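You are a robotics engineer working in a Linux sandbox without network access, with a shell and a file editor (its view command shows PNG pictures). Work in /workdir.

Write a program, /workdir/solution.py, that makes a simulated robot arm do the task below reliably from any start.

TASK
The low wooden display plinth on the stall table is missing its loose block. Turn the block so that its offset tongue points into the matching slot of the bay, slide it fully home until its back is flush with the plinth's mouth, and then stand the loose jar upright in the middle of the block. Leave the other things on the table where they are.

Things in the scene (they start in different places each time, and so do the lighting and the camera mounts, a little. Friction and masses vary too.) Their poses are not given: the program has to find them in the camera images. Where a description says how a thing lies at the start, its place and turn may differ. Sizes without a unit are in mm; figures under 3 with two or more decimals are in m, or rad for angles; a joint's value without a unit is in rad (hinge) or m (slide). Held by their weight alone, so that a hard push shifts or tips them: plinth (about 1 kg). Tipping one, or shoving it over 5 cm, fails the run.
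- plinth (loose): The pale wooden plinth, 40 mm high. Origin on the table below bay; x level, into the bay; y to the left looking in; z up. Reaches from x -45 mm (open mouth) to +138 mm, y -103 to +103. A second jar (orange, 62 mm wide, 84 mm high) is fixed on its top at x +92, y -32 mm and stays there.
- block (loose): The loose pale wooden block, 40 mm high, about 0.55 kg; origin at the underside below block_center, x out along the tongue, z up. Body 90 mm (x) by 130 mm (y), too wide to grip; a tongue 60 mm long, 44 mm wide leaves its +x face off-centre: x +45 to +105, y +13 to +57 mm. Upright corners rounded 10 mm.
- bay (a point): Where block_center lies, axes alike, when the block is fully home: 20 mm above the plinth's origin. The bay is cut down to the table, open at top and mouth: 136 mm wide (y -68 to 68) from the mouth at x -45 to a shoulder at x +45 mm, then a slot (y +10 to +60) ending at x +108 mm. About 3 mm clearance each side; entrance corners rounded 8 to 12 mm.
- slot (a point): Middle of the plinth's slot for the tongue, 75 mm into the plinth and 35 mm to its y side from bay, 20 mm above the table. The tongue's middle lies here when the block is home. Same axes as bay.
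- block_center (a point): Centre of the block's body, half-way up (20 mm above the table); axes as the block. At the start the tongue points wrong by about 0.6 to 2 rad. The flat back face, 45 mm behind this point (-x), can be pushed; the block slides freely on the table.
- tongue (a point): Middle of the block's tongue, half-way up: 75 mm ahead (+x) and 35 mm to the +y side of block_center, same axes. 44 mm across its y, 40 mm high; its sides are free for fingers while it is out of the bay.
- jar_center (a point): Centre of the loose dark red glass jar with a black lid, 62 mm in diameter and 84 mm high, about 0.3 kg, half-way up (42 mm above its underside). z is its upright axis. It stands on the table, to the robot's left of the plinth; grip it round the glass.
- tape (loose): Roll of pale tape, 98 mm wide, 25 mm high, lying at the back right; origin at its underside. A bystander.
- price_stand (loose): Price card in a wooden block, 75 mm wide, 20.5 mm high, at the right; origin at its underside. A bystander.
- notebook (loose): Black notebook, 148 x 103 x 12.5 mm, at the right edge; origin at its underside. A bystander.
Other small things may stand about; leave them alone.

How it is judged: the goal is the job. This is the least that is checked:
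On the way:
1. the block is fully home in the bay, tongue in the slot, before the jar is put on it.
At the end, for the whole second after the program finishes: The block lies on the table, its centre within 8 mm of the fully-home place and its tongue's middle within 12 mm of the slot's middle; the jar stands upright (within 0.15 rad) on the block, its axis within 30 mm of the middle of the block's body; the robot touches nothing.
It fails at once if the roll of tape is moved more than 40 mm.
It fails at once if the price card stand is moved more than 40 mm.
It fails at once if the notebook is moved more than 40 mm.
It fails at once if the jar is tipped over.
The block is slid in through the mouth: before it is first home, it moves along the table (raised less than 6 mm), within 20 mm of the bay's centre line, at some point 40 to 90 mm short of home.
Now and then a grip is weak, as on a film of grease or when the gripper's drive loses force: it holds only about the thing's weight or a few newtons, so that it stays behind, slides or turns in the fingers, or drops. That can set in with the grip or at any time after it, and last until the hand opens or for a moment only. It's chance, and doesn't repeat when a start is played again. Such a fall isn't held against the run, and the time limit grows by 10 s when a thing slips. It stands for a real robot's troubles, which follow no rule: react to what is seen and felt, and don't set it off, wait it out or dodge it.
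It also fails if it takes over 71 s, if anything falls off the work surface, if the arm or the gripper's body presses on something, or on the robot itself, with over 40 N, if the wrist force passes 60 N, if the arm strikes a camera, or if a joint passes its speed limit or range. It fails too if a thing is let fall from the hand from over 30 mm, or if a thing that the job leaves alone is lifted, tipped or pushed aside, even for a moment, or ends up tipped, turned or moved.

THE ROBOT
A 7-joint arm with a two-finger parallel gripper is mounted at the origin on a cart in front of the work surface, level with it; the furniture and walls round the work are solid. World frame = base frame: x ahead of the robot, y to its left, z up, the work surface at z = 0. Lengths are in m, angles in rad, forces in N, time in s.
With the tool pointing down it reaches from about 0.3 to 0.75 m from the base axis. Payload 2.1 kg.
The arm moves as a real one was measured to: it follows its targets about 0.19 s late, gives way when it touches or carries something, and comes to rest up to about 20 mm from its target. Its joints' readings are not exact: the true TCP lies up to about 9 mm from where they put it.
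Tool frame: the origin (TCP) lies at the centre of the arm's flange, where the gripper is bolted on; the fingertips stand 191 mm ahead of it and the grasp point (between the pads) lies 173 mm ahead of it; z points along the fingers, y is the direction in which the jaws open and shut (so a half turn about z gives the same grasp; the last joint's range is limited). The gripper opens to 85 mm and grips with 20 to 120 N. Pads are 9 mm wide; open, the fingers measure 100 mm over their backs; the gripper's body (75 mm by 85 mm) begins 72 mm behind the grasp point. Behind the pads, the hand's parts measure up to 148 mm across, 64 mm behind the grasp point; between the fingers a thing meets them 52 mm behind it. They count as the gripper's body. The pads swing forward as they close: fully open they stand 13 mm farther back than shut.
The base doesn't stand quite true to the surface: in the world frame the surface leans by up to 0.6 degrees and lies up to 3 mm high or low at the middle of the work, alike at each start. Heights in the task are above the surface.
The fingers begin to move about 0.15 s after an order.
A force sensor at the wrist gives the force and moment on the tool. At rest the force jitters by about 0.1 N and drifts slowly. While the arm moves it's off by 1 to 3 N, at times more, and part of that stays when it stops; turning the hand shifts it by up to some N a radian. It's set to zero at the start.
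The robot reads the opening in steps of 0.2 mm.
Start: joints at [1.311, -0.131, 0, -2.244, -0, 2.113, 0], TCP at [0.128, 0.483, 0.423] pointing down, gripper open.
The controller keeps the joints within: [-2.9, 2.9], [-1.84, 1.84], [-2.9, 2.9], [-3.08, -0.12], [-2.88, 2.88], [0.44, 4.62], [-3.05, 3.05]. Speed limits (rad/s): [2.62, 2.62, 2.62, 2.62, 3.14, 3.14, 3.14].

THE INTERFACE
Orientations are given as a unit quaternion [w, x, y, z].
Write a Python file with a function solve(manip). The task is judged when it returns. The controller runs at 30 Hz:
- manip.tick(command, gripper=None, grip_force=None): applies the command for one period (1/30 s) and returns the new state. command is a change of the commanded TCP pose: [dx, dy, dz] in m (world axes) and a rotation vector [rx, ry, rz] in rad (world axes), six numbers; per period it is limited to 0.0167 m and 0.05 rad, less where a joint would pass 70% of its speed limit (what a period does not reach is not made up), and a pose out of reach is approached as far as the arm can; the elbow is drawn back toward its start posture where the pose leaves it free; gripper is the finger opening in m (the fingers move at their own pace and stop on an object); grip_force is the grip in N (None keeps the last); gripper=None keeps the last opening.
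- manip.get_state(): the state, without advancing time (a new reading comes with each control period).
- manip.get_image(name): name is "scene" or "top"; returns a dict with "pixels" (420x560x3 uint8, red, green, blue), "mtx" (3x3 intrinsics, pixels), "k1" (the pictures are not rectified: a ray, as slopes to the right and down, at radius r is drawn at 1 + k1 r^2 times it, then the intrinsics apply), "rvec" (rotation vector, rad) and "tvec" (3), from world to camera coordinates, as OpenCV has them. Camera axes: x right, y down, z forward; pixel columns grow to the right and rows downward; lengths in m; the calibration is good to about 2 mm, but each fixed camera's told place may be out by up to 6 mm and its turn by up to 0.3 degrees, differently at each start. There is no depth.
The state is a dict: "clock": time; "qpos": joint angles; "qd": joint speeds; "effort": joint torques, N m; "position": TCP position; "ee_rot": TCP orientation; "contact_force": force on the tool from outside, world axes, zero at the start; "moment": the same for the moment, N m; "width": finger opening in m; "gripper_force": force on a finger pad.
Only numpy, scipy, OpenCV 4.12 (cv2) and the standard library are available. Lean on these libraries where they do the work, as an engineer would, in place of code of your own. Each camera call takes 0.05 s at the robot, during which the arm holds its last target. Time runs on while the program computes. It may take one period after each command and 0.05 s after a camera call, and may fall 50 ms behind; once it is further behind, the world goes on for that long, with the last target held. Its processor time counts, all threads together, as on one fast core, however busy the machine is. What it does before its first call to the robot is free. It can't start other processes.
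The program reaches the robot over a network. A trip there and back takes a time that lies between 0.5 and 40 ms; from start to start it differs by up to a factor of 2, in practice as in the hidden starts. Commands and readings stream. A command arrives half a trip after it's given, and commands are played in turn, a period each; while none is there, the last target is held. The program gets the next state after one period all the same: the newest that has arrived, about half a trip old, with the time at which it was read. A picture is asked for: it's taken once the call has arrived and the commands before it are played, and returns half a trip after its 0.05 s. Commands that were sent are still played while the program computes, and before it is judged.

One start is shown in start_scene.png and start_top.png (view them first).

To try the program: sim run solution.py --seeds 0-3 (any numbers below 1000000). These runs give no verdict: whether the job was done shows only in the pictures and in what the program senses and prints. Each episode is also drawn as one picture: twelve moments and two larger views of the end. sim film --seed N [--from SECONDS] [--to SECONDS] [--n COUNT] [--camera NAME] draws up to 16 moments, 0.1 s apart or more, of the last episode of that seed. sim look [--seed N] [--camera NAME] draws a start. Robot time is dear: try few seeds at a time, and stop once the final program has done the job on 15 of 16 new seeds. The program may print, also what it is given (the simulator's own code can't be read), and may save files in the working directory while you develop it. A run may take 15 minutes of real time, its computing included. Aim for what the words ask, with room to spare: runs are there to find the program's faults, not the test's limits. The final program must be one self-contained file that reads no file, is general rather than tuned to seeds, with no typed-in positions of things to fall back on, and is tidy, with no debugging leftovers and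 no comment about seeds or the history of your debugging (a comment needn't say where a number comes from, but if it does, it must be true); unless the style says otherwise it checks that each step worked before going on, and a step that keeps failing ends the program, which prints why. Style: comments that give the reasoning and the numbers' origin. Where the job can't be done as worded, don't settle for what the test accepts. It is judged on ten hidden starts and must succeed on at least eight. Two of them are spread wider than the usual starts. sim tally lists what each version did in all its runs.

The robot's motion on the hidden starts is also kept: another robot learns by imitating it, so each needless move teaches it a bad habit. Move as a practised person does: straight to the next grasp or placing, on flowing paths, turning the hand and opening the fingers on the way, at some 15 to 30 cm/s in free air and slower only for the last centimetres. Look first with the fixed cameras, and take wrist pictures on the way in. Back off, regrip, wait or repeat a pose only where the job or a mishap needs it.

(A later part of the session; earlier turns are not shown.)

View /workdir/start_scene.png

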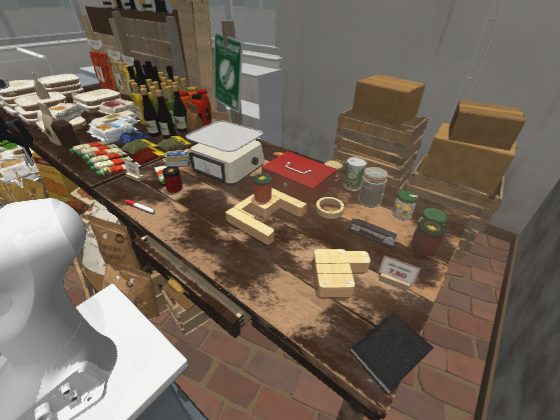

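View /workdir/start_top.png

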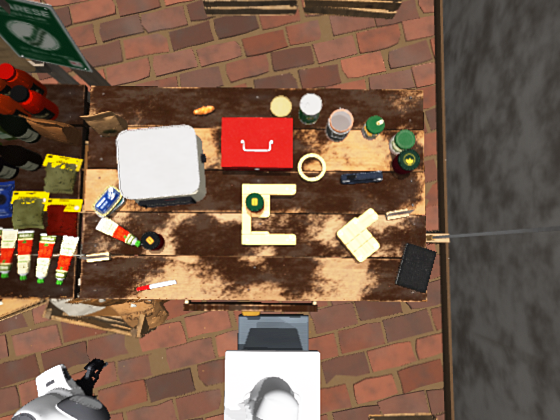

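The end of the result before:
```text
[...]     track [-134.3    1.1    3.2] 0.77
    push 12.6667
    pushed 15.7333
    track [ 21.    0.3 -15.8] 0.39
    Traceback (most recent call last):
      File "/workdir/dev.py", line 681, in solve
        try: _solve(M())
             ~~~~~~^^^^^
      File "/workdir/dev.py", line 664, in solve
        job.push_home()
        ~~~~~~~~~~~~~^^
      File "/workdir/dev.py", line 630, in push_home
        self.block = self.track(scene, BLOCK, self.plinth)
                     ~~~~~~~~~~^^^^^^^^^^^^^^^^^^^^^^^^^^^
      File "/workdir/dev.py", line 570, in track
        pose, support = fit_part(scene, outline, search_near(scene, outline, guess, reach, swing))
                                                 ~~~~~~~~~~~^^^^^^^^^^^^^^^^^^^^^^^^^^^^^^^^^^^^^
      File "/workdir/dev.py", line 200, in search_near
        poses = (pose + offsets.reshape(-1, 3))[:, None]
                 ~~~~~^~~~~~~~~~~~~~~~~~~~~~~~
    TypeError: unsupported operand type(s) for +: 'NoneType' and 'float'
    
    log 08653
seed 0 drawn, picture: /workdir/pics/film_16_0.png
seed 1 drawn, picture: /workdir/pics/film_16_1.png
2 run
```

```bash
cd /workdir; cat > show.py <<'E'
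import sys,pickle,numpy as np,cv2
np.set_printoptions(precision=1,suppress=True,linewidth=220,floatmode='fixed')
L,I=pickle.load(open('log/%s.pkl'%sys.argv[1],'rb')); a,b,st=float(sys.argv[2]),float(sys.argv[3]),int(sys.argv[4])
for l in L[::st]:
    if a<=l['clock']<=b: print('%.2f'%l['clock'],l['aim']*1e3,'miss',l['miss']*1e3,'trim',l['trim'][:3]*1e3,'F',l['contact_force'],'w %.1f %.0f'%(l['width']*1e3,l['gripper_force']))
ims=[cv2.resize(im['pixels'][120:330,130:450],None,fx=2,fy=2,interpolation=cv2.INTER_CUBIC) for k,n,im in I if n=='scene'][1:]
while len(ims)%3: ims.append(ims[0]*0)
cv2.imwrite('pics/a.png',np.vstack([np.hstack(ims[i:i+3]) for i in range(0,len(ims),3)])[...,::-1])
E
python3 show.py 72598 2.4 3.5 2; python3 show.py 08653 0 17 3
```

View /workdir/pics/a.png

```text
2.43 [448.0  66.0 199.5   1.6] miss [  7.4  -1.3   0.2 -11.2   9.2  -2.6] trim [12.1 -5.5 -1.1] F [ 5.5 -4.4 -1.3] w 72.0 0
2.50 [459.3  51.3 197.8 -44.8] miss [ 5.6 -1.1 -0.4 -5.7 10.6 -3.6] trim [13.4 -5.7 -1.1] F [ 4.4 -5.1 -0.3] w 72.0 0
2.57 [470.6  36.5 196.1 -91.1] miss [ 3.4  0.1 -1.1  1.6 11.9 -4.7] trim [14.1 -5.7 -1.3] F [ 5.4 -5.9  0.9] w 72.0 0
2.63 [ 481.9   21.8  194.4 -137.5] miss [ 1.5  1.4 -1.7  7.9 12.2 -5.0] trim [14.5 -5.5 -1.6] F [ 5.4 -6.1  0.2] w 72.0 0
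2.70 [ 493.2    7.0  192.7 -183.8] miss [ 0.6  1.9 -1.8  9.8 10.4 -4.2] trim [14.7 -5.2 -2.0] F [ 5.4 -5.1 -0.9] w 72.0 0
2.77 [ 504.5   -7.7  191.0 -230.2] miss [ 0.4  1.8 -1.6  8.6  7.7 -2.5] trim [14.7 -4.8 -2.3] F [ 6.8 -4.7 -1.3] w 72.0 0
2.83 [ 515.9  -22.5  189.3 -276.5] miss [ 0.7  1.2 -1.1  5.8  4.9 -0.5] trim [14.9 -4.5 -2.6] F [ 5.7 -5.8 -0.0] w 72.0 0
2.90 [ 527.2  -37.2  187.6 -322.9] miss [ 1.3  0.3 -0.7  3.2  2.9  0.2] trim [15.1 -4.4 -2.7] F [ 5.9 -8.0  0.5] w 72.0 0
2.97 [ 538.5  -52.0  185.8 -369.3] miss [ 1.8 -0.4 -0.3  1.4  1.9  0.0] trim [15.4 -4.4 -2.8] F [ 5.8 -6.9  0.9] w 72.0 0
3.03 [ 549.8  -66.7  184.1 -415.6] miss [ 1.9 -1.0 -0.2  0.6  2.5 -0.4] trim [15.8 -4.6 -2.9] F [ 5.7 -8.7  2.0] w 72.0 0
3.10 [ 561.1  -81.5  182.4 -462.0] miss [ 1.5 -1.3 -0.3  0.8  4.9 -0.5] trim [16.1 -4.9 -2.9] F [ 6.1 -6.5  0.7] w 72.0 0
3.17 [ 572.4  -96.2  180.7 -508.3] miss [ 0.6 -1.3 -0.5  1.7  8.8 -0.2] trim [16.3 -5.1 -3.0] F [ 4.2 -8.4 -0.8] w 72.0 0
3.23 [ 583.7 -110.9  178.9 -554.0] miss [-0.6 -1.1 -0.7  3.3 14.0  0.0] trim [16.3 -5.4 -3.1] F [ 5.7 -9.4 -0.4] w 72.0 0
3.30 [ 551.1  -65.8  184.9 -415.9] miss [-6.3  7.6  0.9  5.4 19.5 23.3] trim [15.6 -4.6 -3.0] F [ 5.2 -9.7 -0.2] w 72.0 0
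3.37 [ 551.1  -65.8  184.9 -415.9] miss [-18.0  23.1   2.9   7.2  20.8  70.2] trim [12.6 -0.8 -2.6] F [  6.1 -12.4   0.4] w 72.0 0
3.43 [ 551.1  -65.8  184.9 -415.9] miss [-27.4  37.2   5.4  14.2  18.0  99.5] trim [ 7.5  6.0 -1.6] F [  7.1 -14.7   1.3] w 70.7 0
3.50 [ 551.1  -65.8  184.9 -415.9] miss [-29.4  40.1   9.2  19.4   9.9  93.7] trim [ 1.6 14.1  0.0] F [  6.8 -13.1  -1.3] w 61.2 0
0.33 [ 128.3  482.5  247.8 1310.9] miss [0.0 0.0 0.0 0.0 0.0 0.0] trim [0.0 0.0 0.0] F [-0.0  0.0  0.0] w 85.5 0
0.42 [ 129.8  480.8  247.6 1303.8] miss [-0.0  0.0  0.0  3.8 -1.0  0.0] trim [-0.0  0.0 -0.0] F [-0.0  0.0 -0.1] w 85.5 0
0.53 [ 136.4  472.8  246.5 1272.3] miss [-0.0  0.0  0.0  3.8 -1.0  0.1] trim [-0.0  0.0  0.0] F [-0.1  0.3  0.0] w 78.2 0
0.62 [ 149.7  456.8  244.5 1209.2] miss [ 0.1 -0.1  0.5  4.9 -1.5 -1.7] trim [0.0 0.0 0.1] F [-0.7  0.9  0.2] w 72.0 0
0.72 [ 166.8  436.1  241.8 1127.5] miss [ 1.1 -2.1  2.1  9.5 -4.0 -9.5] trim [ 0.2 -0.4  0.5] F [-1.5  1.1 -1.5] w 72.0 0
0.82 [ 184.6  414.7  239.0 1042.8] miss [  2.8  -6.5   4.0  15.4  -8.4 -17.7] trim [ 0.9 -1.8  1.5] F [-1.9  1.1 -0.5] w 72.0 0
0.93 [202.4 393.3 236.2 958.1] miss [  2.7 -10.3   4.7  16.4 -13.6 -22.8] trim [ 1.8 -4.6  2.9] F [-2.3  0.9 -1.4] w 72.0 0
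1.02 [220.2 371.8 233.5 873.4] miss [ -0.9  -9.6   3.5  12.5 -16.8 -19.7] trim [ 1.9 -7.7  4.1] F [-1.6 -0.1 -0.2] w 72.0 0
1.12 [238.0 350.4 230.7 788.7] miss [ -5.4  -4.6   0.8   6.9 -15.2 -11.9] trim [ 0.7 -9.6  4.6] F [-1.7 -0.7 -0.4] w 72.0 0
1.23 [255.8 328.9 227.9 704.0] miss [ -6.6   1.1  -2.1   0.4 -11.7  -5.1] trim [-1.2 -9.8  4.3] F [-2.2 -0.9  0.4] w 72.0 0
1.32 [273.6 307.5 225.2 619.4] miss [-3.3  4.3 -3.7 -5.5 -8.0 -2.5] trim [-2.6 -8.8  3.3] F [-1.6 -0.9  1.0] w 72.0 0
1.43 [291.4 286.1 222.4 534.7] miss [ 1.8  4.3 -3.4 -9.2 -4.3 -3.6] trim [-2.6 -7.4  2.2] F [-0.7 -0.1 -0.7] w 72.0 0
1.52 [309.2 264.6 219.6 450.0] miss [ 5.5  2.5 -1.9 -9.8 -1.0 -5.4] trim [-1.2 -6.5  1.4] F [-3.5 -0.6  0.5] w 72.0 0
1.62 [327.0 243.2 216.9 365.3] miss [ 5.9  0.8 -0.2 -8.7  0.5 -5.7] trim [ 0.6 -6.1  1.2] F [-4.5  0.9 -1.4] w 72.0 0
1.73 [344.8 221.8 214.1 280.6] miss [ 4.2  0.5  0.1 -9.2  0.9 -4.4] trim [ 2.0 -6.0  1.3] F [-5.1 -0.6 -0.4] w 72.0 0
1.82 [362.6 200.3 211.3 195.9] miss [  2.3   1.6  -1.4 -11.9   1.6  -2.0] trim [ 2.9 -5.6  1.1] F [-3.1  0.6  2.0] w 72.0 0
1.93 [380.4 178.9 208.5 111.2] miss [  1.8   2.8  -2.8 -15.3   3.5  -0.2] trim [ 3.4 -4.9  0.3] F [-3.2 -0.8  0.8] w 72.0 0
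2.02 [398.2 157.4 205.8  26.5] miss [  3.3   3.1  -2.6 -17.5   5.8   0.4] trim [ 4.2 -4.0 -0.5] F [-5.3 -0.5 -0.4] w 72.0 0
2.12 [416.0 136.0 203.0 -58.2] miss [  6.3   2.4  -0.8 -17.3   6.7  -0.1] trim [ 5.8 -3.2 -0.9] F [-6.1  1.6 -0.0] w 72.0 0
2.23 [ 433.8  114.6  200.2 -142.9] miss [  8.0   0.7   0.4 -15.2   6.9  -1.1] trim [ 8.1 -2.8 -0.9] F [-3.5  1.3 -0.7] w 72.0 0
2.33 [ 451.6   93.1  197.5 -227.6] miss [  7.3  -0.5   0.3 -10.0   8.1  -2.5] trim [10.4 -2.8 -0.8] F [-5.4  0.8  0.6] w 72.0 0
2.42 [ 469.4   71.7  194.7 -312.3] miss [ 4.5 -0.3 -0.8 -2.0 10.4 -4.0] trim [12.1 -3.0 -0.9] F [-6.2  0.1  0.1] w 72.0 0
2.52 [ 487.2   50.2  191.9 -397.0] miss [ 1.7  1.4 -1.7  7.7 11.8 -5.2] trim [12.8 -2.7 -1.3] F [-6.8  2.4  1.7] w 72.0 0
2.62 [ 505.0   28.8  189.1 -481.7] miss [ 0.6  2.1 -1.7  9.6  9.2 -4.0] trim [13.1 -2.1 -1.9] F [-6.1  2.0  1.5] w 72.0 0
2.73 [ 522.7    7.4  186.4 -566.4] miss [ 0.9  1.4 -1.1  6.0  5.1 -2.1] trim [13.3 -1.6 -2.3] F [-6.2 -0.0  1.0] w 72.0 0
2.83 [ 540.5  -14.1  183.6 -651.1] miss [ 1.7  0.3 -0.4  2.6  2.3 -0.9] trim [13.7 -1.4 -2.5] F [-7.1  1.6  0.9] w 72.0 0
2.92 [ 558.3  -35.5  180.8 -735.7] miss [ 1.9 -0.6 -0.2  1.2  3.1 -0.3] trim [14.3 -1.5 -2.5] F [-7.9  2.2  0.7] w 72.0 0
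3.02 [ 576.0  -56.8  177.4 -816.6] miss [ 1.0 -1.1 -0.3  1.5  7.6 -0.1] trim [14.7 -1.8 -2.6] F [-7.0  1.7 -0.1] w 72.0 0
3.12 [ 592.8  -77.0  170.8 -877.9] miss [-0.8 -1.1 -0.5  3.1 15.0  0.2] trim [14.7 -2.1 -2.8] F [-7.1  2.2  1.2] w 72.0 0
3.23 [ 608.3  -95.7  158.9 -907.5] miss [-2.2 -0.6 -0.2  5.7 20.4 -2.2] trim [14.1 -2.4 -2.9] F [-5.7  3.7 -1.0] w 72.0 0
3.33 [ 622.9 -113.3  143.1 -913.8] miss [-1.6  0.3 -0.2  8.1 17.0 -5.2] trim [13.5 -2.4 -2.9] F [-7.5  4.1 -0.2] w 72.0 0
3.42 [ 637.1 -130.4  126.4 -913.9] miss [-0.6  2.1 -2.1 11.1 10.4  2.1] trim [13.3 -2.0 -3.3] F [-5.4  3.9  1.2] w 72.0 0
3.52 [ 649.4 -145.2  109.8 -913.9] miss [-0.1  3.0 -4.4 15.3  4.3 26.0] trim [13.2 -1.1 -4.4] F [-9.7  4.0  0.1] w 72.0 0
3.62 [ 656.9 -154.2   93.9 -913.9] miss [ 0.3  1.4 -4.3 17.9 -1.5 43.2] trim [13.2 -0.5 -5.8] F [-6.5  3.6 -1.0] w 72.0 0
3.73 [ 659.4 -157.3   78.7 -913.9] miss [ 1.2 -1.5 -1.2 16.5 -9.4 39.0] trim [13.5 -0.7 -6.5] F [-5.4  4.4 -0.9] w 72.0 0
3.83 [ 659.7 -157.6   64.8 -913.9] miss [  1.9  -2.0   3.3  11.9 -19.8  26.1] trim [14.0 -1.3 -6.0] F [-6.1  3.1 -0.6] w 72.0 0
3.92 [ 659.7 -157.6   52.9 -913.9] miss [  1.3   0.7   7.0   5.9 -28.8  15.5] trim [14.5 -1.4 -4.2] F [-7.8  3.2 -1.8] w 72.0 0
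4.03 [ 659.7 -157.6   42.6 -913.9] miss [ -1.4   4.3   7.8   3.0 -26.4   9.8] trim [14.4 -0.5 -1.9] F [-7.8  3.5 -0.7] w 72.0 0
4.12 [ 659.7 -157.6   34.6 -913.9] miss [ -4.1   4.6   5.9   1.2 -17.7   7.4] trim [13.4  1.0  0.1] F [-7.3  3.0 -0.2] w 72.0 0
4.22 [ 659.7 -157.6   30.3 -913.9] miss [-7.0  2.1  1.9 -1.5 -8.6  4.7] trim [11.6  1.9  1.1] F [-6.6  3.2 -0.4] w 72.0 0
4.33 [ 659.7 -157.6   29.1 -913.9] miss [-8.5 -1.3 -1.7 -4.6 -2.1  1.5] trim [9.1 1.8 0.9] F [-6.7  3.8  0.2] w 72.0 0
4.42 [ 659.7 -157.6   29.0 -913.9] miss [-7.5 -3.4 -2.4 -7.8  0.6  1.0] trim [6.7 1.0 0.1] F [-6.9  3.3  0.6] w 72.0 0
4.53 [ 659.7 -157.6   29.0 -913.9] miss [ -5.2  -3.4  -0.3 -10.6   1.0   3.7] trim [ 4.9 -0.1 -0.2] F [-6.2  4.1  0.1] w 72.0 0
4.62 [ 659.7 -157.6   29.0 -913.9] miss [ -3.0  -1.6   2.2 -10.8   0.6   5.4] trim [ 3.8 -0.8  0.3] F [-6.6  3.5 -0.0] w 69.6 0
4.72 [ 659.7 -157.6   29.0 -913.9] miss [-1.9  0.8  3.4 -7.9 -0.1  3.2] trim [ 3.2 -0.8  1.2] F [-6.9  3.5  0.1] w 54.8 0
4.83 [ 659.7 -157.6   29.0 -913.9] miss [-1.7  2.4  3.5 -3.9 -0.4 -2.0] trim [ 2.6 -0.2  2.2] F [-7.1  4.1 -2.3] w 42.3 62
4.92 [ 659.7 -157.6   29.0 -913.9] miss [-2.4  2.0  2.2 -1.9  1.2 -8.0] trim [1.9 0.5 2.9] F [-6.5  3.4 -1.5] w 42.3 62
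5.03 [ 659.7 -157.2   28.8 -909.6] miss [ -2.0   0.8   3.0  -0.7  -0.6 -14.4] trim [1.3 0.8 3.8] F [-7.0  3.0  1.0] w 42.3 63
5.12 [ 659.7 -154.6   28.8 -879.1] miss [ -2.0   0.5   3.0  -0.6  -0.9 -17.4] trim [0.7 1.0 4.6] F [-6.5  3.4  0.6] w 42.3 63
5.22 [ 659.8 -148.2   28.8 -803.7] miss [ -2.0   0.4   2.8  -1.3  -1.1 -18.9] trim [0.1 1.1 5.5] F [-6.4  3.4 -0.3] w 42.3 63
5.33 [ 659.7 -138.7   28.7 -693.7] miss [-2.0  0.9  2.8  0.3 -1.9 -9.4] trim [-0.5  1.3  6.3] F [-7.3  1.8 -0.4] w 42.3 62
5.42 [ 659.3 -128.1   28.5 -573.9] miss [-2.5  2.1  2.7  3.2 -0.6 14.1] trim [-1.2  1.9  7.2] F [-6.3  1.7 -1.6] w 42.3 62
5.53 [ 658.4 -117.4   28.4 -453.9] miss [-2.5  2.2  2.8  2.6 -1.4 33.4] trim [-1.9  2.6  8.0] F [-6.0  2.1  0.3] w 42.3 62
5.62 [ 656.6 -106.7   28.3 -333.9] miss [-1.5  0.5  2.7  0.9 -4.8 38.7] trim [-2.5  2.9  8.9] F [-8.1  3.0 -0.5] w 42.3 62
5.72 [ 654.0  -96.2   28.1 -213.9] miss [ 0.0 -1.7  2.6 -0.2 -7.9 31.4] trim [-2.7  2.6  9.6] F [-8.1  2.5 -1.5] w 42.3 62
5.83 [650.3 -85.9  27.9 -93.9] miss [ 1.0 -2.9  2.2 -1.3 -8.0 21.4] trim [-2.4  1.8 10.4] F [-8.1  2.0 -1.1] w 42.3 62
5.92 [645.6 -76.0  27.7  26.1] miss [ 1.1 -2.8  1.8 -2.7 -6.3 14.6] trim [-2.1  0.9 10.9] F [-8.0  2.0 -2.0] w 42.3 62
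6.03 [639.8 -66.6  27.4 146.0] miss [ 0.9 -1.9  1.3 -3.7 -5.0 11.6] trim [-1.8  0.3 11.4] F [-6.6  0.8 -0.6] w 42.3 62
6.12 [633.2 -57.9  27.3 266.0] miss [ 0.3 -0.8  0.8 -3.6 -4.1  9.9] trim [-1.7 -0.1 11.7] F [-6.2  1.2 -0.8] w 42.3 62
6.22 [625.7 -49.9  27.2 386.0] miss [-0.3 -0.0  0.5 -2.4 -3.2  8.3] trim [-1.7 -0.2 11.8] F [-6.4  1.3  0.1] w 42.3 62
6.33 [617.4 -42.7  27.1 506.0] miss [-0.9  0.3  0.3 -1.2 -2.3  6.2] trim [-1.9 -0.1 11.9] F [-6.4 -0.7 -1.4] w 42.3 62
6.42 [608.6 -36.5  26.9 626.0] miss [-1.1  0.2  0.1 -0.6 -1.5  4.4] trim [-2.2 -0.1 12.0] F [-4.0  0.2  0.3] w 42.3 62
6.53 [599.3 -31.4  26.8 746.0] miss [-1.2  0.1 -0.1 -0.6 -0.8  3.2] trim [-2.6 -0.0 12.0] F [-4.3 -1.4 -0.1] w 42.3 62
6.62 [589.6 -27.2  26.7 866.0] miss [-1.1  0.2 -0.4 -0.9 -0.1  2.5] trim [-3.0  0.0 11.9] F [-3.6 -1.1 -0.7] w 42.3 62
6.72 [579.6 -24.2  26.6 986.0] miss [-0.9  0.4 -0.6 -1.2  0.4  2.0] trim [-3.3  0.1 11.7] F [-4.1 -2.7  0.6] w 42.3 62
6.83 [ 569.5  -22.3   26.5 1106.0] miss [-0.9  0.6 -0.8 -1.4  1.0  1.8] trim [-3.5  0.2 11.5] F [-3.5 -1.3 -1.6] w 42.3 62
6.92 [ 559.4  -21.5   26.3 1226.0] miss [-0.8  0.8 -0.9 -1.5  1.6  1.5] trim [-3.8  0.5 11.3] F [-4.0 -0.9 -0.3] w 42.3 62
7.03 [ 549.5  -21.8   26.2 1346.0] miss [-0.7  0.7 -0.8 -1.9  1.9  1.2] trim [-4.0  0.7 11.0] F [-2.2 -1.5  0.1] w 42.3 62
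7.12 [ 539.7  -23.3   26.1 1466.0] miss [-0.7  0.5 -0.9 -2.2  2.1  1.0] trim [-4.2  0.9 10.7] F [-2.0  0.3  0.9] w 42.3 62
7.22 [ 530.4  -25.8   26.1 1586.0] miss [-0.4  0.2 -1.0 -2.7  1.6  0.9] trim [-4.4  1.0 10.4] F [-1.2 -1.5 -1.2] w 42.3 62
7.33 [ 521.6  -29.3   25.9 1706.0] miss [-0.1 -0.3 -1.1 -3.3  0.8  0.5] trim [-4.4  0.9 10.1] F [-0.9 -1.0  0.6] w 42.3 62
7.42 [ 513.4  -33.7   25.9 1825.3] miss [ 0.4 -1.1 -1.2 -3.7 -0.6 -0.5] trim [-4.3  0.7  9.8] F [0.1 0.6 0.6] w 42.3 62
7.53 [ 506.6  -38.2   25.9 1931.0] miss [ 1.0 -1.7 -1.3 -3.5 -2.0 -1.3] trim [-4.1  0.2  9.4] F [-0.5  1.0  0.5] w 42.3 62
7.62 [ 502.5  -41.4   25.9 1998.9] miss [ 1.8 -2.1 -1.3 -3.1 -3.6  0.1] trim [-3.6 -0.4  9.0] F [-1.3  2.5  1.3] w 42.3 62
7.72 [ 501.1  -42.6   26.0 2023.7] miss [ 2.6 -2.3 -1.3 -2.5 -4.5  5.9] trim [-2.9 -1.1  8.6] F [0.0 2.9 1.7] w 42.3 62
7.83 [ 500.9  -42.7   26.1 2026.6] miss [ 3.6 -1.8 -1.4 -1.0 -3.8  7.1] trim [-2.0 -1.7  8.2] F [-1.0  4.3  2.2] w 42.3 62
7.92 [ 500.9  -42.7   26.2 2026.6] miss [ 4.7 -1.1 -1.2 -0.1 -3.1 -3.7] trim [-0.7 -2.1  7.8] F [-0.7  2.2  1.3] w 42.3 62
8.03 [ 500.9  -42.7   26.2 2026.6] miss [  5.3  -0.7  -1.1   0.3  -2.8 -18.7] trim [ 0.9 -2.4  7.5] F [-0.1  3.5  0.9] w 42.3 62
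8.20 [ 500.8  -42.5   26.3 2026.5] miss [  4.4   0.3  -1.2   0.9   0.7 -24.8] trim [ 2.3 -2.4  7.2] F [ 1.0  4.1 -0.6] w 42.3 62
8.30 [ 499.6  -40.4   26.1 2025.6] miss [  4.0   0.6  -1.1   1.8   2.1 -24.7] trim [ 3.6 -2.3  6.8] F [ 0.8  4.0 -0.4] w 42.3 62
8.40 [ 497.0  -35.8   26.0 2023.6] miss [  4.0   0.7  -0.9   3.4   1.9 -25.7] trim [ 4.8 -2.1  6.5] F [ 1.1  3.3 -0.3] w 42.3 62
8.50 [ 495.0  -32.3   25.9 2022.0] miss [  3.4   1.7  -0.6   5.6   1.2 -27.5] trim [ 5.9 -1.7  6.3] F [ 1.3  1.5 -0.5] w 42.3 62
8.60 [ 494.5  -31.3   25.7 2021.6] miss [  1.0   5.4  -0.5   6.2   1.7 -27.0] trim [ 6.4 -0.5  6.1] F [ 1.0  1.3 -0.4] w 42.3 62
8.70 [ 494.5  -31.3   25.6 2021.6] miss [ -2.1   7.9  -0.5   4.8   3.3 -25.5] trim [6.1 1.7 6.0] F [1.4 0.6 0.3] w 42.3 62
8.80 [ 494.5  -31.3   25.6 2021.6] miss [ -3.7   6.7  -0.6   2.7   4.6 -23.2] trim [5.1 3.9 5.8] F [1.7 0.4 1.0] w 42.3 62
8.90 [ 494.5  -31.3   25.6 2021.6] miss [ -4.2   3.2  -0.6   1.5   5.2 -19.2] trim [3.9 5.2 5.6] F [1.6 0.6 0.9] w 42.3 62
9.00 [ 494.5  -31.3   25.6 2021.6] miss [ -4.3   0.3  -0.7   1.1   5.0 -15.2] trim [2.6 5.6 5.4] F [2.2 0.9 0.9] w 42.3 62
9.10 [ 494.5  -31.3   25.6 2021.6] miss [ -4.1  -1.0  -0.7   0.9   5.0 -12.5] trim [1.4 5.4 5.2] F [2.9 1.3 0.7] w 42.3 62
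9.20 [ 494.5  -31.3   25.6 2021.6] miss [-4.2 -1.2 -0.8  0.7  6.7 -9.0] trim [0.1 5.0 5.0] F [3.6 2.0 0.9] w 42.3 63
9.30 [ 494.5  -31.3   25.6 2021.6] miss [-4.4 -1.3 -0.7  0.3  8.1 -5.7] trim [-1.2  4.6  4.7] F [3.8 2.4 1.2] w 42.3 63
9.40 [ 494.5  -31.3   25.6 2021.6] miss [-4.1 -1.4 -0.7  0.2  7.7 -2.7] trim [-2.5  4.2  4.5] F [3.6 2.4 0.9] w 42.3 63
9.58 [ 494.5  -31.3   25.6 2021.6] miss [-3.6 -1.6 -0.7  0.4  7.2 -0.3] trim [-3.6  3.7  4.3] F [3.5 2.9 1.7] w 42.3 63
9.68 [ 494.8  -31.2   25.7 2020.1] miss [-2.2 -1.6 -0.6  1.0  5.6  3.4] trim [-4.3  3.2  4.1] F [3.8 2.8 1.3] w 42.3 63
9.78 [ 495.2  -31.1   25.8 2018.2] miss [-1.7 -1.6 -0.6  1.1  5.1  4.7] trim [-4.9  2.7  3.9] F [3.7 2.9 1.6] w 42.3 63
9.88 [ 495.3  -31.0   25.8 2017.9] miss [-1.4 -1.6 -0.5  1.0  4.9  5.9] trim [-5.3  2.3  3.8] F [3.7 3.0 1.7] w 42.3 63
9.98 [ 495.3  -31.0   25.9 2017.9] miss [-1.0 -1.5 -0.5  1.1  4.9  6.0] trim [-5.7  1.8  3.6] F [3.7 3.4 1.6] w 42.3 63
10.08 [ 495.3  -31.0   26.0 2017.9] miss [-0.8 -1.4 -0.4  1.2  4.7  7.0] trim [-5.9  1.4  3.5] F [3.8 3.2 1.8] w 42.3 63
10.18 [ 495.3  -31.0   26.0 2017.9] miss [-0.8 -1.4 -0.3  1.3  4.7  9.0] trim [-6.1  1.0  3.4] F [3.6 3.5 2.0] w 42.3 63
10.28 [ 495.3  -31.0   26.0 2017.9] miss [-0.7 -1.4 -0.2  1.3  4.5  9.2] trim [-6.4  0.5  3.3] F [3.4 3.5 2.0] w 42.3 63
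10.38 [ 495.3  -31.0   26.0 2017.9] miss [-0.7 -1.3 -0.1  0.8  4.4  8.4] trim [-6.6  0.1  3.3] F [2.9 3.8 2.6] w 42.3 63
10.48 [ 495.3  -31.0   26.0 2017.9] miss [-0.6 -1.3 -0.1  0.3  4.3  7.1] trim [-6.8 -0.3  3.3] F [2.8 3.9 2.8] w 42.3 63
10.58 [ 495.3  -31.0   26.0 2017.9] miss [-0.5 -1.3 -0.1  0.0  4.0  5.6] trim [-7.0 -0.7  3.2] F [2.7 4.3 2.7] w 42.3 63
10.68 [ 495.3  -31.0   26.0 2017.9] miss [-0.3 -1.2 -0.1  0.1  3.9  3.9] trim [-7.1 -1.0  3.2] F [2.4 4.3 2.9] w 42.3 63
10.86 [ 495.3  -31.0   26.0 2017.9] miss [-0.2 -1.2 -0.1  0.1  3.6  2.5] trim [-7.1 -1.4  3.2] F [2.4 4.6 3.1] w 42.3 63
10.96 [ 495.3  -31.0   26.0 2017.9] miss [-0.2 -1.2 -0.1  0.2  3.6  2.1] trim [-7.2 -1.8  3.1] F [2.9 3.4 0.9] w 44.8 0
11.13 [ 495.3  -31.0   26.1 2017.9] miss [ 1.1 -0.2  0.6 -0.8  1.4  5.3] trim [-7.0 -2.0  3.2] F [ 1.6  2.6 -0.0] w 70.7 0
11.23 [ 495.3  -31.0   29.9 2017.9] miss [ 4.0  3.4  2.2 -0.9 -3.4  8.4] trim [-5.9 -1.1  3.8] F [1.6 2.3 0.1] w 72.0 0
11.33 [ 495.3  -31.0   43.2 2017.9] miss [ 4.2  3.7  2.3 -0.6 -3.6  7.6] trim [-4.7 -0.0  4.5] F [ 1.7  2.7 -0.2] w 72.0 0
11.43 [ 496.4  -32.4   61.4 2017.9] miss [ 3.5  1.9  3.1 -1.3 -2.0  5.3] trim [-3.5  0.8  5.3] F [ 1.3  2.1 -1.4] w 72.0 0
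11.53 [ 504.2  -42.1   72.6 2017.5] miss [ 2.8 -0.3  7.6 -2.3 -1.4  3.4] trim [-2.6  0.9  7.0] F [ 1.4  1.9 -1.5] w 72.0 0
11.63 [ 519.7  -61.2   75.0 2016.8] miss [ 1.3 -1.0 12.5 -1.6 -2.8  1.3] trim [-2.0  0.6 10.4] F [ 0.0  3.2 -0.8] w 72.0 0
11.73 [ 537.3  -83.0   75.0 2016.1] miss [ 0.4 -1.4  8.3  2.2  0.5 -0.7] trim [-1.9  0.3 13.6] F [1.2 2.8 0.5] w 72.0 0
11.83 [ 554.8 -104.7   75.0 2015.3] miss [ 3.2 -4.8 -4.9  7.0  8.2 -2.1] trim [-1.3 -0.8 13.5] F [2.0 3.7 2.0] w 72.0 0
11.93 [ 569.8 -123.2   72.7 2014.6] miss [  7.6  -6.7 -17.2   9.7  14.4  -1.4] trim [ 0.5 -2.7  9.4] F [1.9 2.9 2.5] w 72.0 0
12.03 [ 576.7 -131.8   63.7 2014.3] miss [ 11.0  -4.7 -22.2  10.3  16.0   0.5] trim [ 3.6 -4.4  3.1] F [2.4 2.4 1.9] w 72.0 0
12.13 [ 577.6 -132.9   49.4 2014.3] miss [ 11.7  -1.1 -18.4   9.2  12.6   2.7] trim [ 7.1 -5.1 -3.0] F [2.3 1.7 1.0] w 72.0 0
12.23 [ 577.6 -132.9   36.3 2014.3] miss [ 7.6  4.3 -9.5  6.7  4.9  4.5] trim [ 9.9 -4.4 -6.8] F [2.3 2.0 1.4] w 72.0 0
12.33 [ 577.6 -132.9   29.9 2014.3] miss [  3.0   7.8   0.0   0.4 -15.3   3.8] trim [11.2 -2.3 -7.7] F [ 3.7  1.0 -0.7] w 72.0 0
12.43 [ 577.6 -132.9   29.0 2014.3] miss [  0.4   6.6   7.8  -5.0 -30.9   1.2] trim [11.5 -0.1 -6.1] F [ 2.6  1.3 -1.2] w 72.0 0
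12.53 [ 577.6 -132.9   29.0 2014.3] miss [ -1.0   3.5  13.1  -6.7 -30.9  -3.3] trim [11.4  1.3 -2.6] F [ 1.4  2.4 -1.4] w 72.0 0
12.63 [ 577.6 -132.9   29.0 2014.3] miss [ -3.9   1.0  13.7  -5.8 -22.3  -7.2] trim [10.5  1.8  1.6] F [1.8 2.8 0.1] w 72.0 0
12.73 [ 577.4 -132.6   29.0 2014.3] miss [ -7.6   0.3   9.9  -4.1 -10.8  -8.1] trim [8.6 1.9 5.0] F [1.6 2.2 0.4] w 72.0 0
12.83 [ 575.6 -128.9   29.0 2014.5] miss [-10.0   0.6   4.2  -2.8  -2.0  -7.1] trim [5.8 2.1 6.8] F [2.4 2.5 0.3] w 72.0 0
12.93 [ 571.7 -120.9   29.0 2014.9] miss [-9.5  0.5 -0.4 -2.3  2.6 -6.1] trim [2.8 2.3 7.1] F [2.8 2.6 0.8] w 72.0 0
13.03 [ 567.3 -112.0   29.0 2015.3] miss [-6.1  1.3 -1.9 -2.7 -0.1 -6.6] trim [0.6 2.5 6.6] F [1.8 2.0 1.1] w 72.0 0
13.13 [ 562.9 -103.0   29.0 2015.7] miss [ -3.2   4.0  -0.7  -3.7  -3.7 -10.6] trim [-0.6  3.4  6.2] F [ 3.1 -1.1  4.5] w 72.0 2
13.23 [ 558.5  -94.0   29.0 2016.1] miss [ -3.2   6.2   0.7  -3.3  -0.5 -16.2] trim [-1.5  5.1  6.4] F [3.8 0.0 1.5] w 72.0 1
13.33 [ 554.1  -85.0   29.0 2016.6] miss [ -4.1   6.3   0.8  -2.4   3.0 -15.0] trim [-2.7  7.0  6.6] F [3.3 0.4 0.7] w 72.0 1
13.43 [ 549.7  -76.0   29.0 2017.0] miss [ -3.7   3.5   0.9  -2.5   2.1 -10.4] trim [-3.8  8.4  6.8] F [2.0 0.6 0.1] w 72.0 1
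13.53 [ 545.3  -67.0   29.0 2017.4] miss [-2.7 -0.4  1.0 -2.6  0.3 -6.6] trim [-4.8  8.7  7.1] F [ 2.2  1.5 -0.4] w 72.0 1
13.63 [ 540.9  -58.1   29.0 2017.9] miss [-1.5 -3.2  1.1 -2.8 -1.0 -4.4] trim [-5.3  8.0  7.4] F [ 2.9  1.3 -0.7] w 72.0 1
13.73 [ 536.5  -49.1   29.0 2018.3] miss [-0.3 -3.5  1.1 -2.8 -1.7 -2.7] trim [-5.6  6.9  7.8] F [ 2.7  1.7 -0.8] w 72.0 1
13.83 [ 532.1  -40.1   29.0 2018.7] miss [ 0.5 -1.8  1.1 -2.9 -1.9 -0.9] trim [-5.5  6.2  8.1] F [ 3.3  0.9 -1.6] w 72.0 1
13.93 [ 527.7  -31.1   29.0 2019.1] miss [ 0.9  0.6  1.1 -2.9 -2.1  1.1] trim [-5.2  6.1  8.4] F [ 2.4  1.1 -1.1] w 72.0 1
14.03 [ 523.4  -22.2   29.0 2019.6] miss [ 1.0  1.8  1.2 -3.1 -2.5  2.4] trim [-4.9  6.6  8.8] F [ 2.5  0.5 -1.4] w 72.0 1
14.13 [ 519.6  -14.5   29.0 2019.9] miss [ 1.0  1.4  1.3 -3.7 -3.0  2.9] trim [-4.7  7.0  9.2] F [ 2.4  0.8 -1.4] w 72.0 1
14.23 [ 517.6  -10.4   29.0 2020.0] miss [ 0.9 -0.4  1.2 -4.4 -3.3  2.7] trim [-4.4  7.1  9.5] F [ 1.8  1.0 -0.0] w 72.0 1
14.33 [ 516.5   -8.1   29.0 2020.0] miss [ 0.6 -2.2  0.8 -4.8 -2.9  1.9] trim [-4.2  6.6  9.8] F [ 1.8  1.8 -0.8] w 72.0 1
14.43 [ 515.4   -5.8   29.0 2020.0] miss [ 1.0 -4.0 -0.0 -4.8 -1.9  1.0] trim [-3.9  5.6  9.9] F [ 2.2  2.4 -1.4] w 72.0 1
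14.53 [ 514.3   -3.6   29.0 2020.0] miss [ 1.7 -4.5 -1.0 -4.5 -0.5  1.3] trim [-3.5  4.3  9.7] F [ 2.3  2.0 -1.2] w 72.0 1
14.63 [ 513.2   -1.3   29.0 2020.0] miss [ 1.4 -2.6 -1.6 -4.0  1.4  2.2] trim [-3.0  3.3  9.3] F [ 3.0  1.5 -1.1] w 72.0 1
14.73 [ 512.1    0.9   29.0 2020.0] miss [ 0.4 -0.4 -1.7 -3.3  2.7  2.6] trim [-2.8  2.9  8.8] F [2.6 1.2 0.0] w 72.0 1
14.83 [ 511.0    3.2   29.0 2020.0] miss [-0.5  1.4 -1.7 -2.0  3.2  2.3] trim [-2.8  3.2  8.3] F [ 3.3 -0.6 -0.3] w 72.0 2
14.93 [ 509.9    5.4   29.0 2020.0] miss [-1.6  3.6 -1.7  0.1  4.2  2.4] trim [-3.2  4.0  7.8] F [ 3.3 -1.5  0.3] w 72.0 2
15.03 [ 508.8    7.7   29.0 2020.0] miss [-2.3  4.8 -1.7  1.3  4.8  2.4] trim [-3.8  5.4  7.3] F [ 3.6 -2.4  0.7] w 72.0 2
15.13 [ 507.7    9.9   29.0 2020.0] miss [-2.3  4.4 -1.6  1.4  4.4  2.2] trim [-4.5  6.8  6.8] F [ 3.4 -2.1  1.0] w 72.0 2
15.23 [ 506.6   12.1   29.0 2020.0] miss [-1.9  2.6 -1.6  1.4  3.5  1.0] trim [-5.1  7.8  6.3] F [ 3.1 -1.2  0.7] w 72.0 2
15.33 [ 505.7   13.9   29.0 2020.0] miss [-1.3  0.6 -1.5  1.4  3.0  0.0] trim [-5.6  8.2  5.8] F [ 3.5 -1.4  0.9] w 72.0 2
15.43 [ 505.4   14.6   29.0 2020.0] miss [-0.9 -0.7 -1.5  1.5  2.8 -0.8] trim [-5.9  8.0  5.4] F [ 3.3 -1.2  1.9] w 72.0 2
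15.53 [ 505.3   14.6   29.0 2020.0] miss [-0.8 -0.9 -1.5  1.5  3.1 -1.1] trim [-6.1  7.8  4.9] F [ 3.6 -0.6  1.2] w 72.0 2
15.63 [ 505.3   14.6   29.0 2020.0] miss [-0.8 -0.5 -1.5  1.5  3.5 -0.7] trim [-6.4  7.6  4.5] F [ 3.9 -0.7  1.2] w 72.0 2
15.73 [ 505.3   14.6   29.0 2020.0] miss [-0.8 -0.4 -1.4  1.5  3.7 -0.7] trim [-6.6  7.4  4.1] F [ 4.0 -0.6  1.4] w 72.0 2
```

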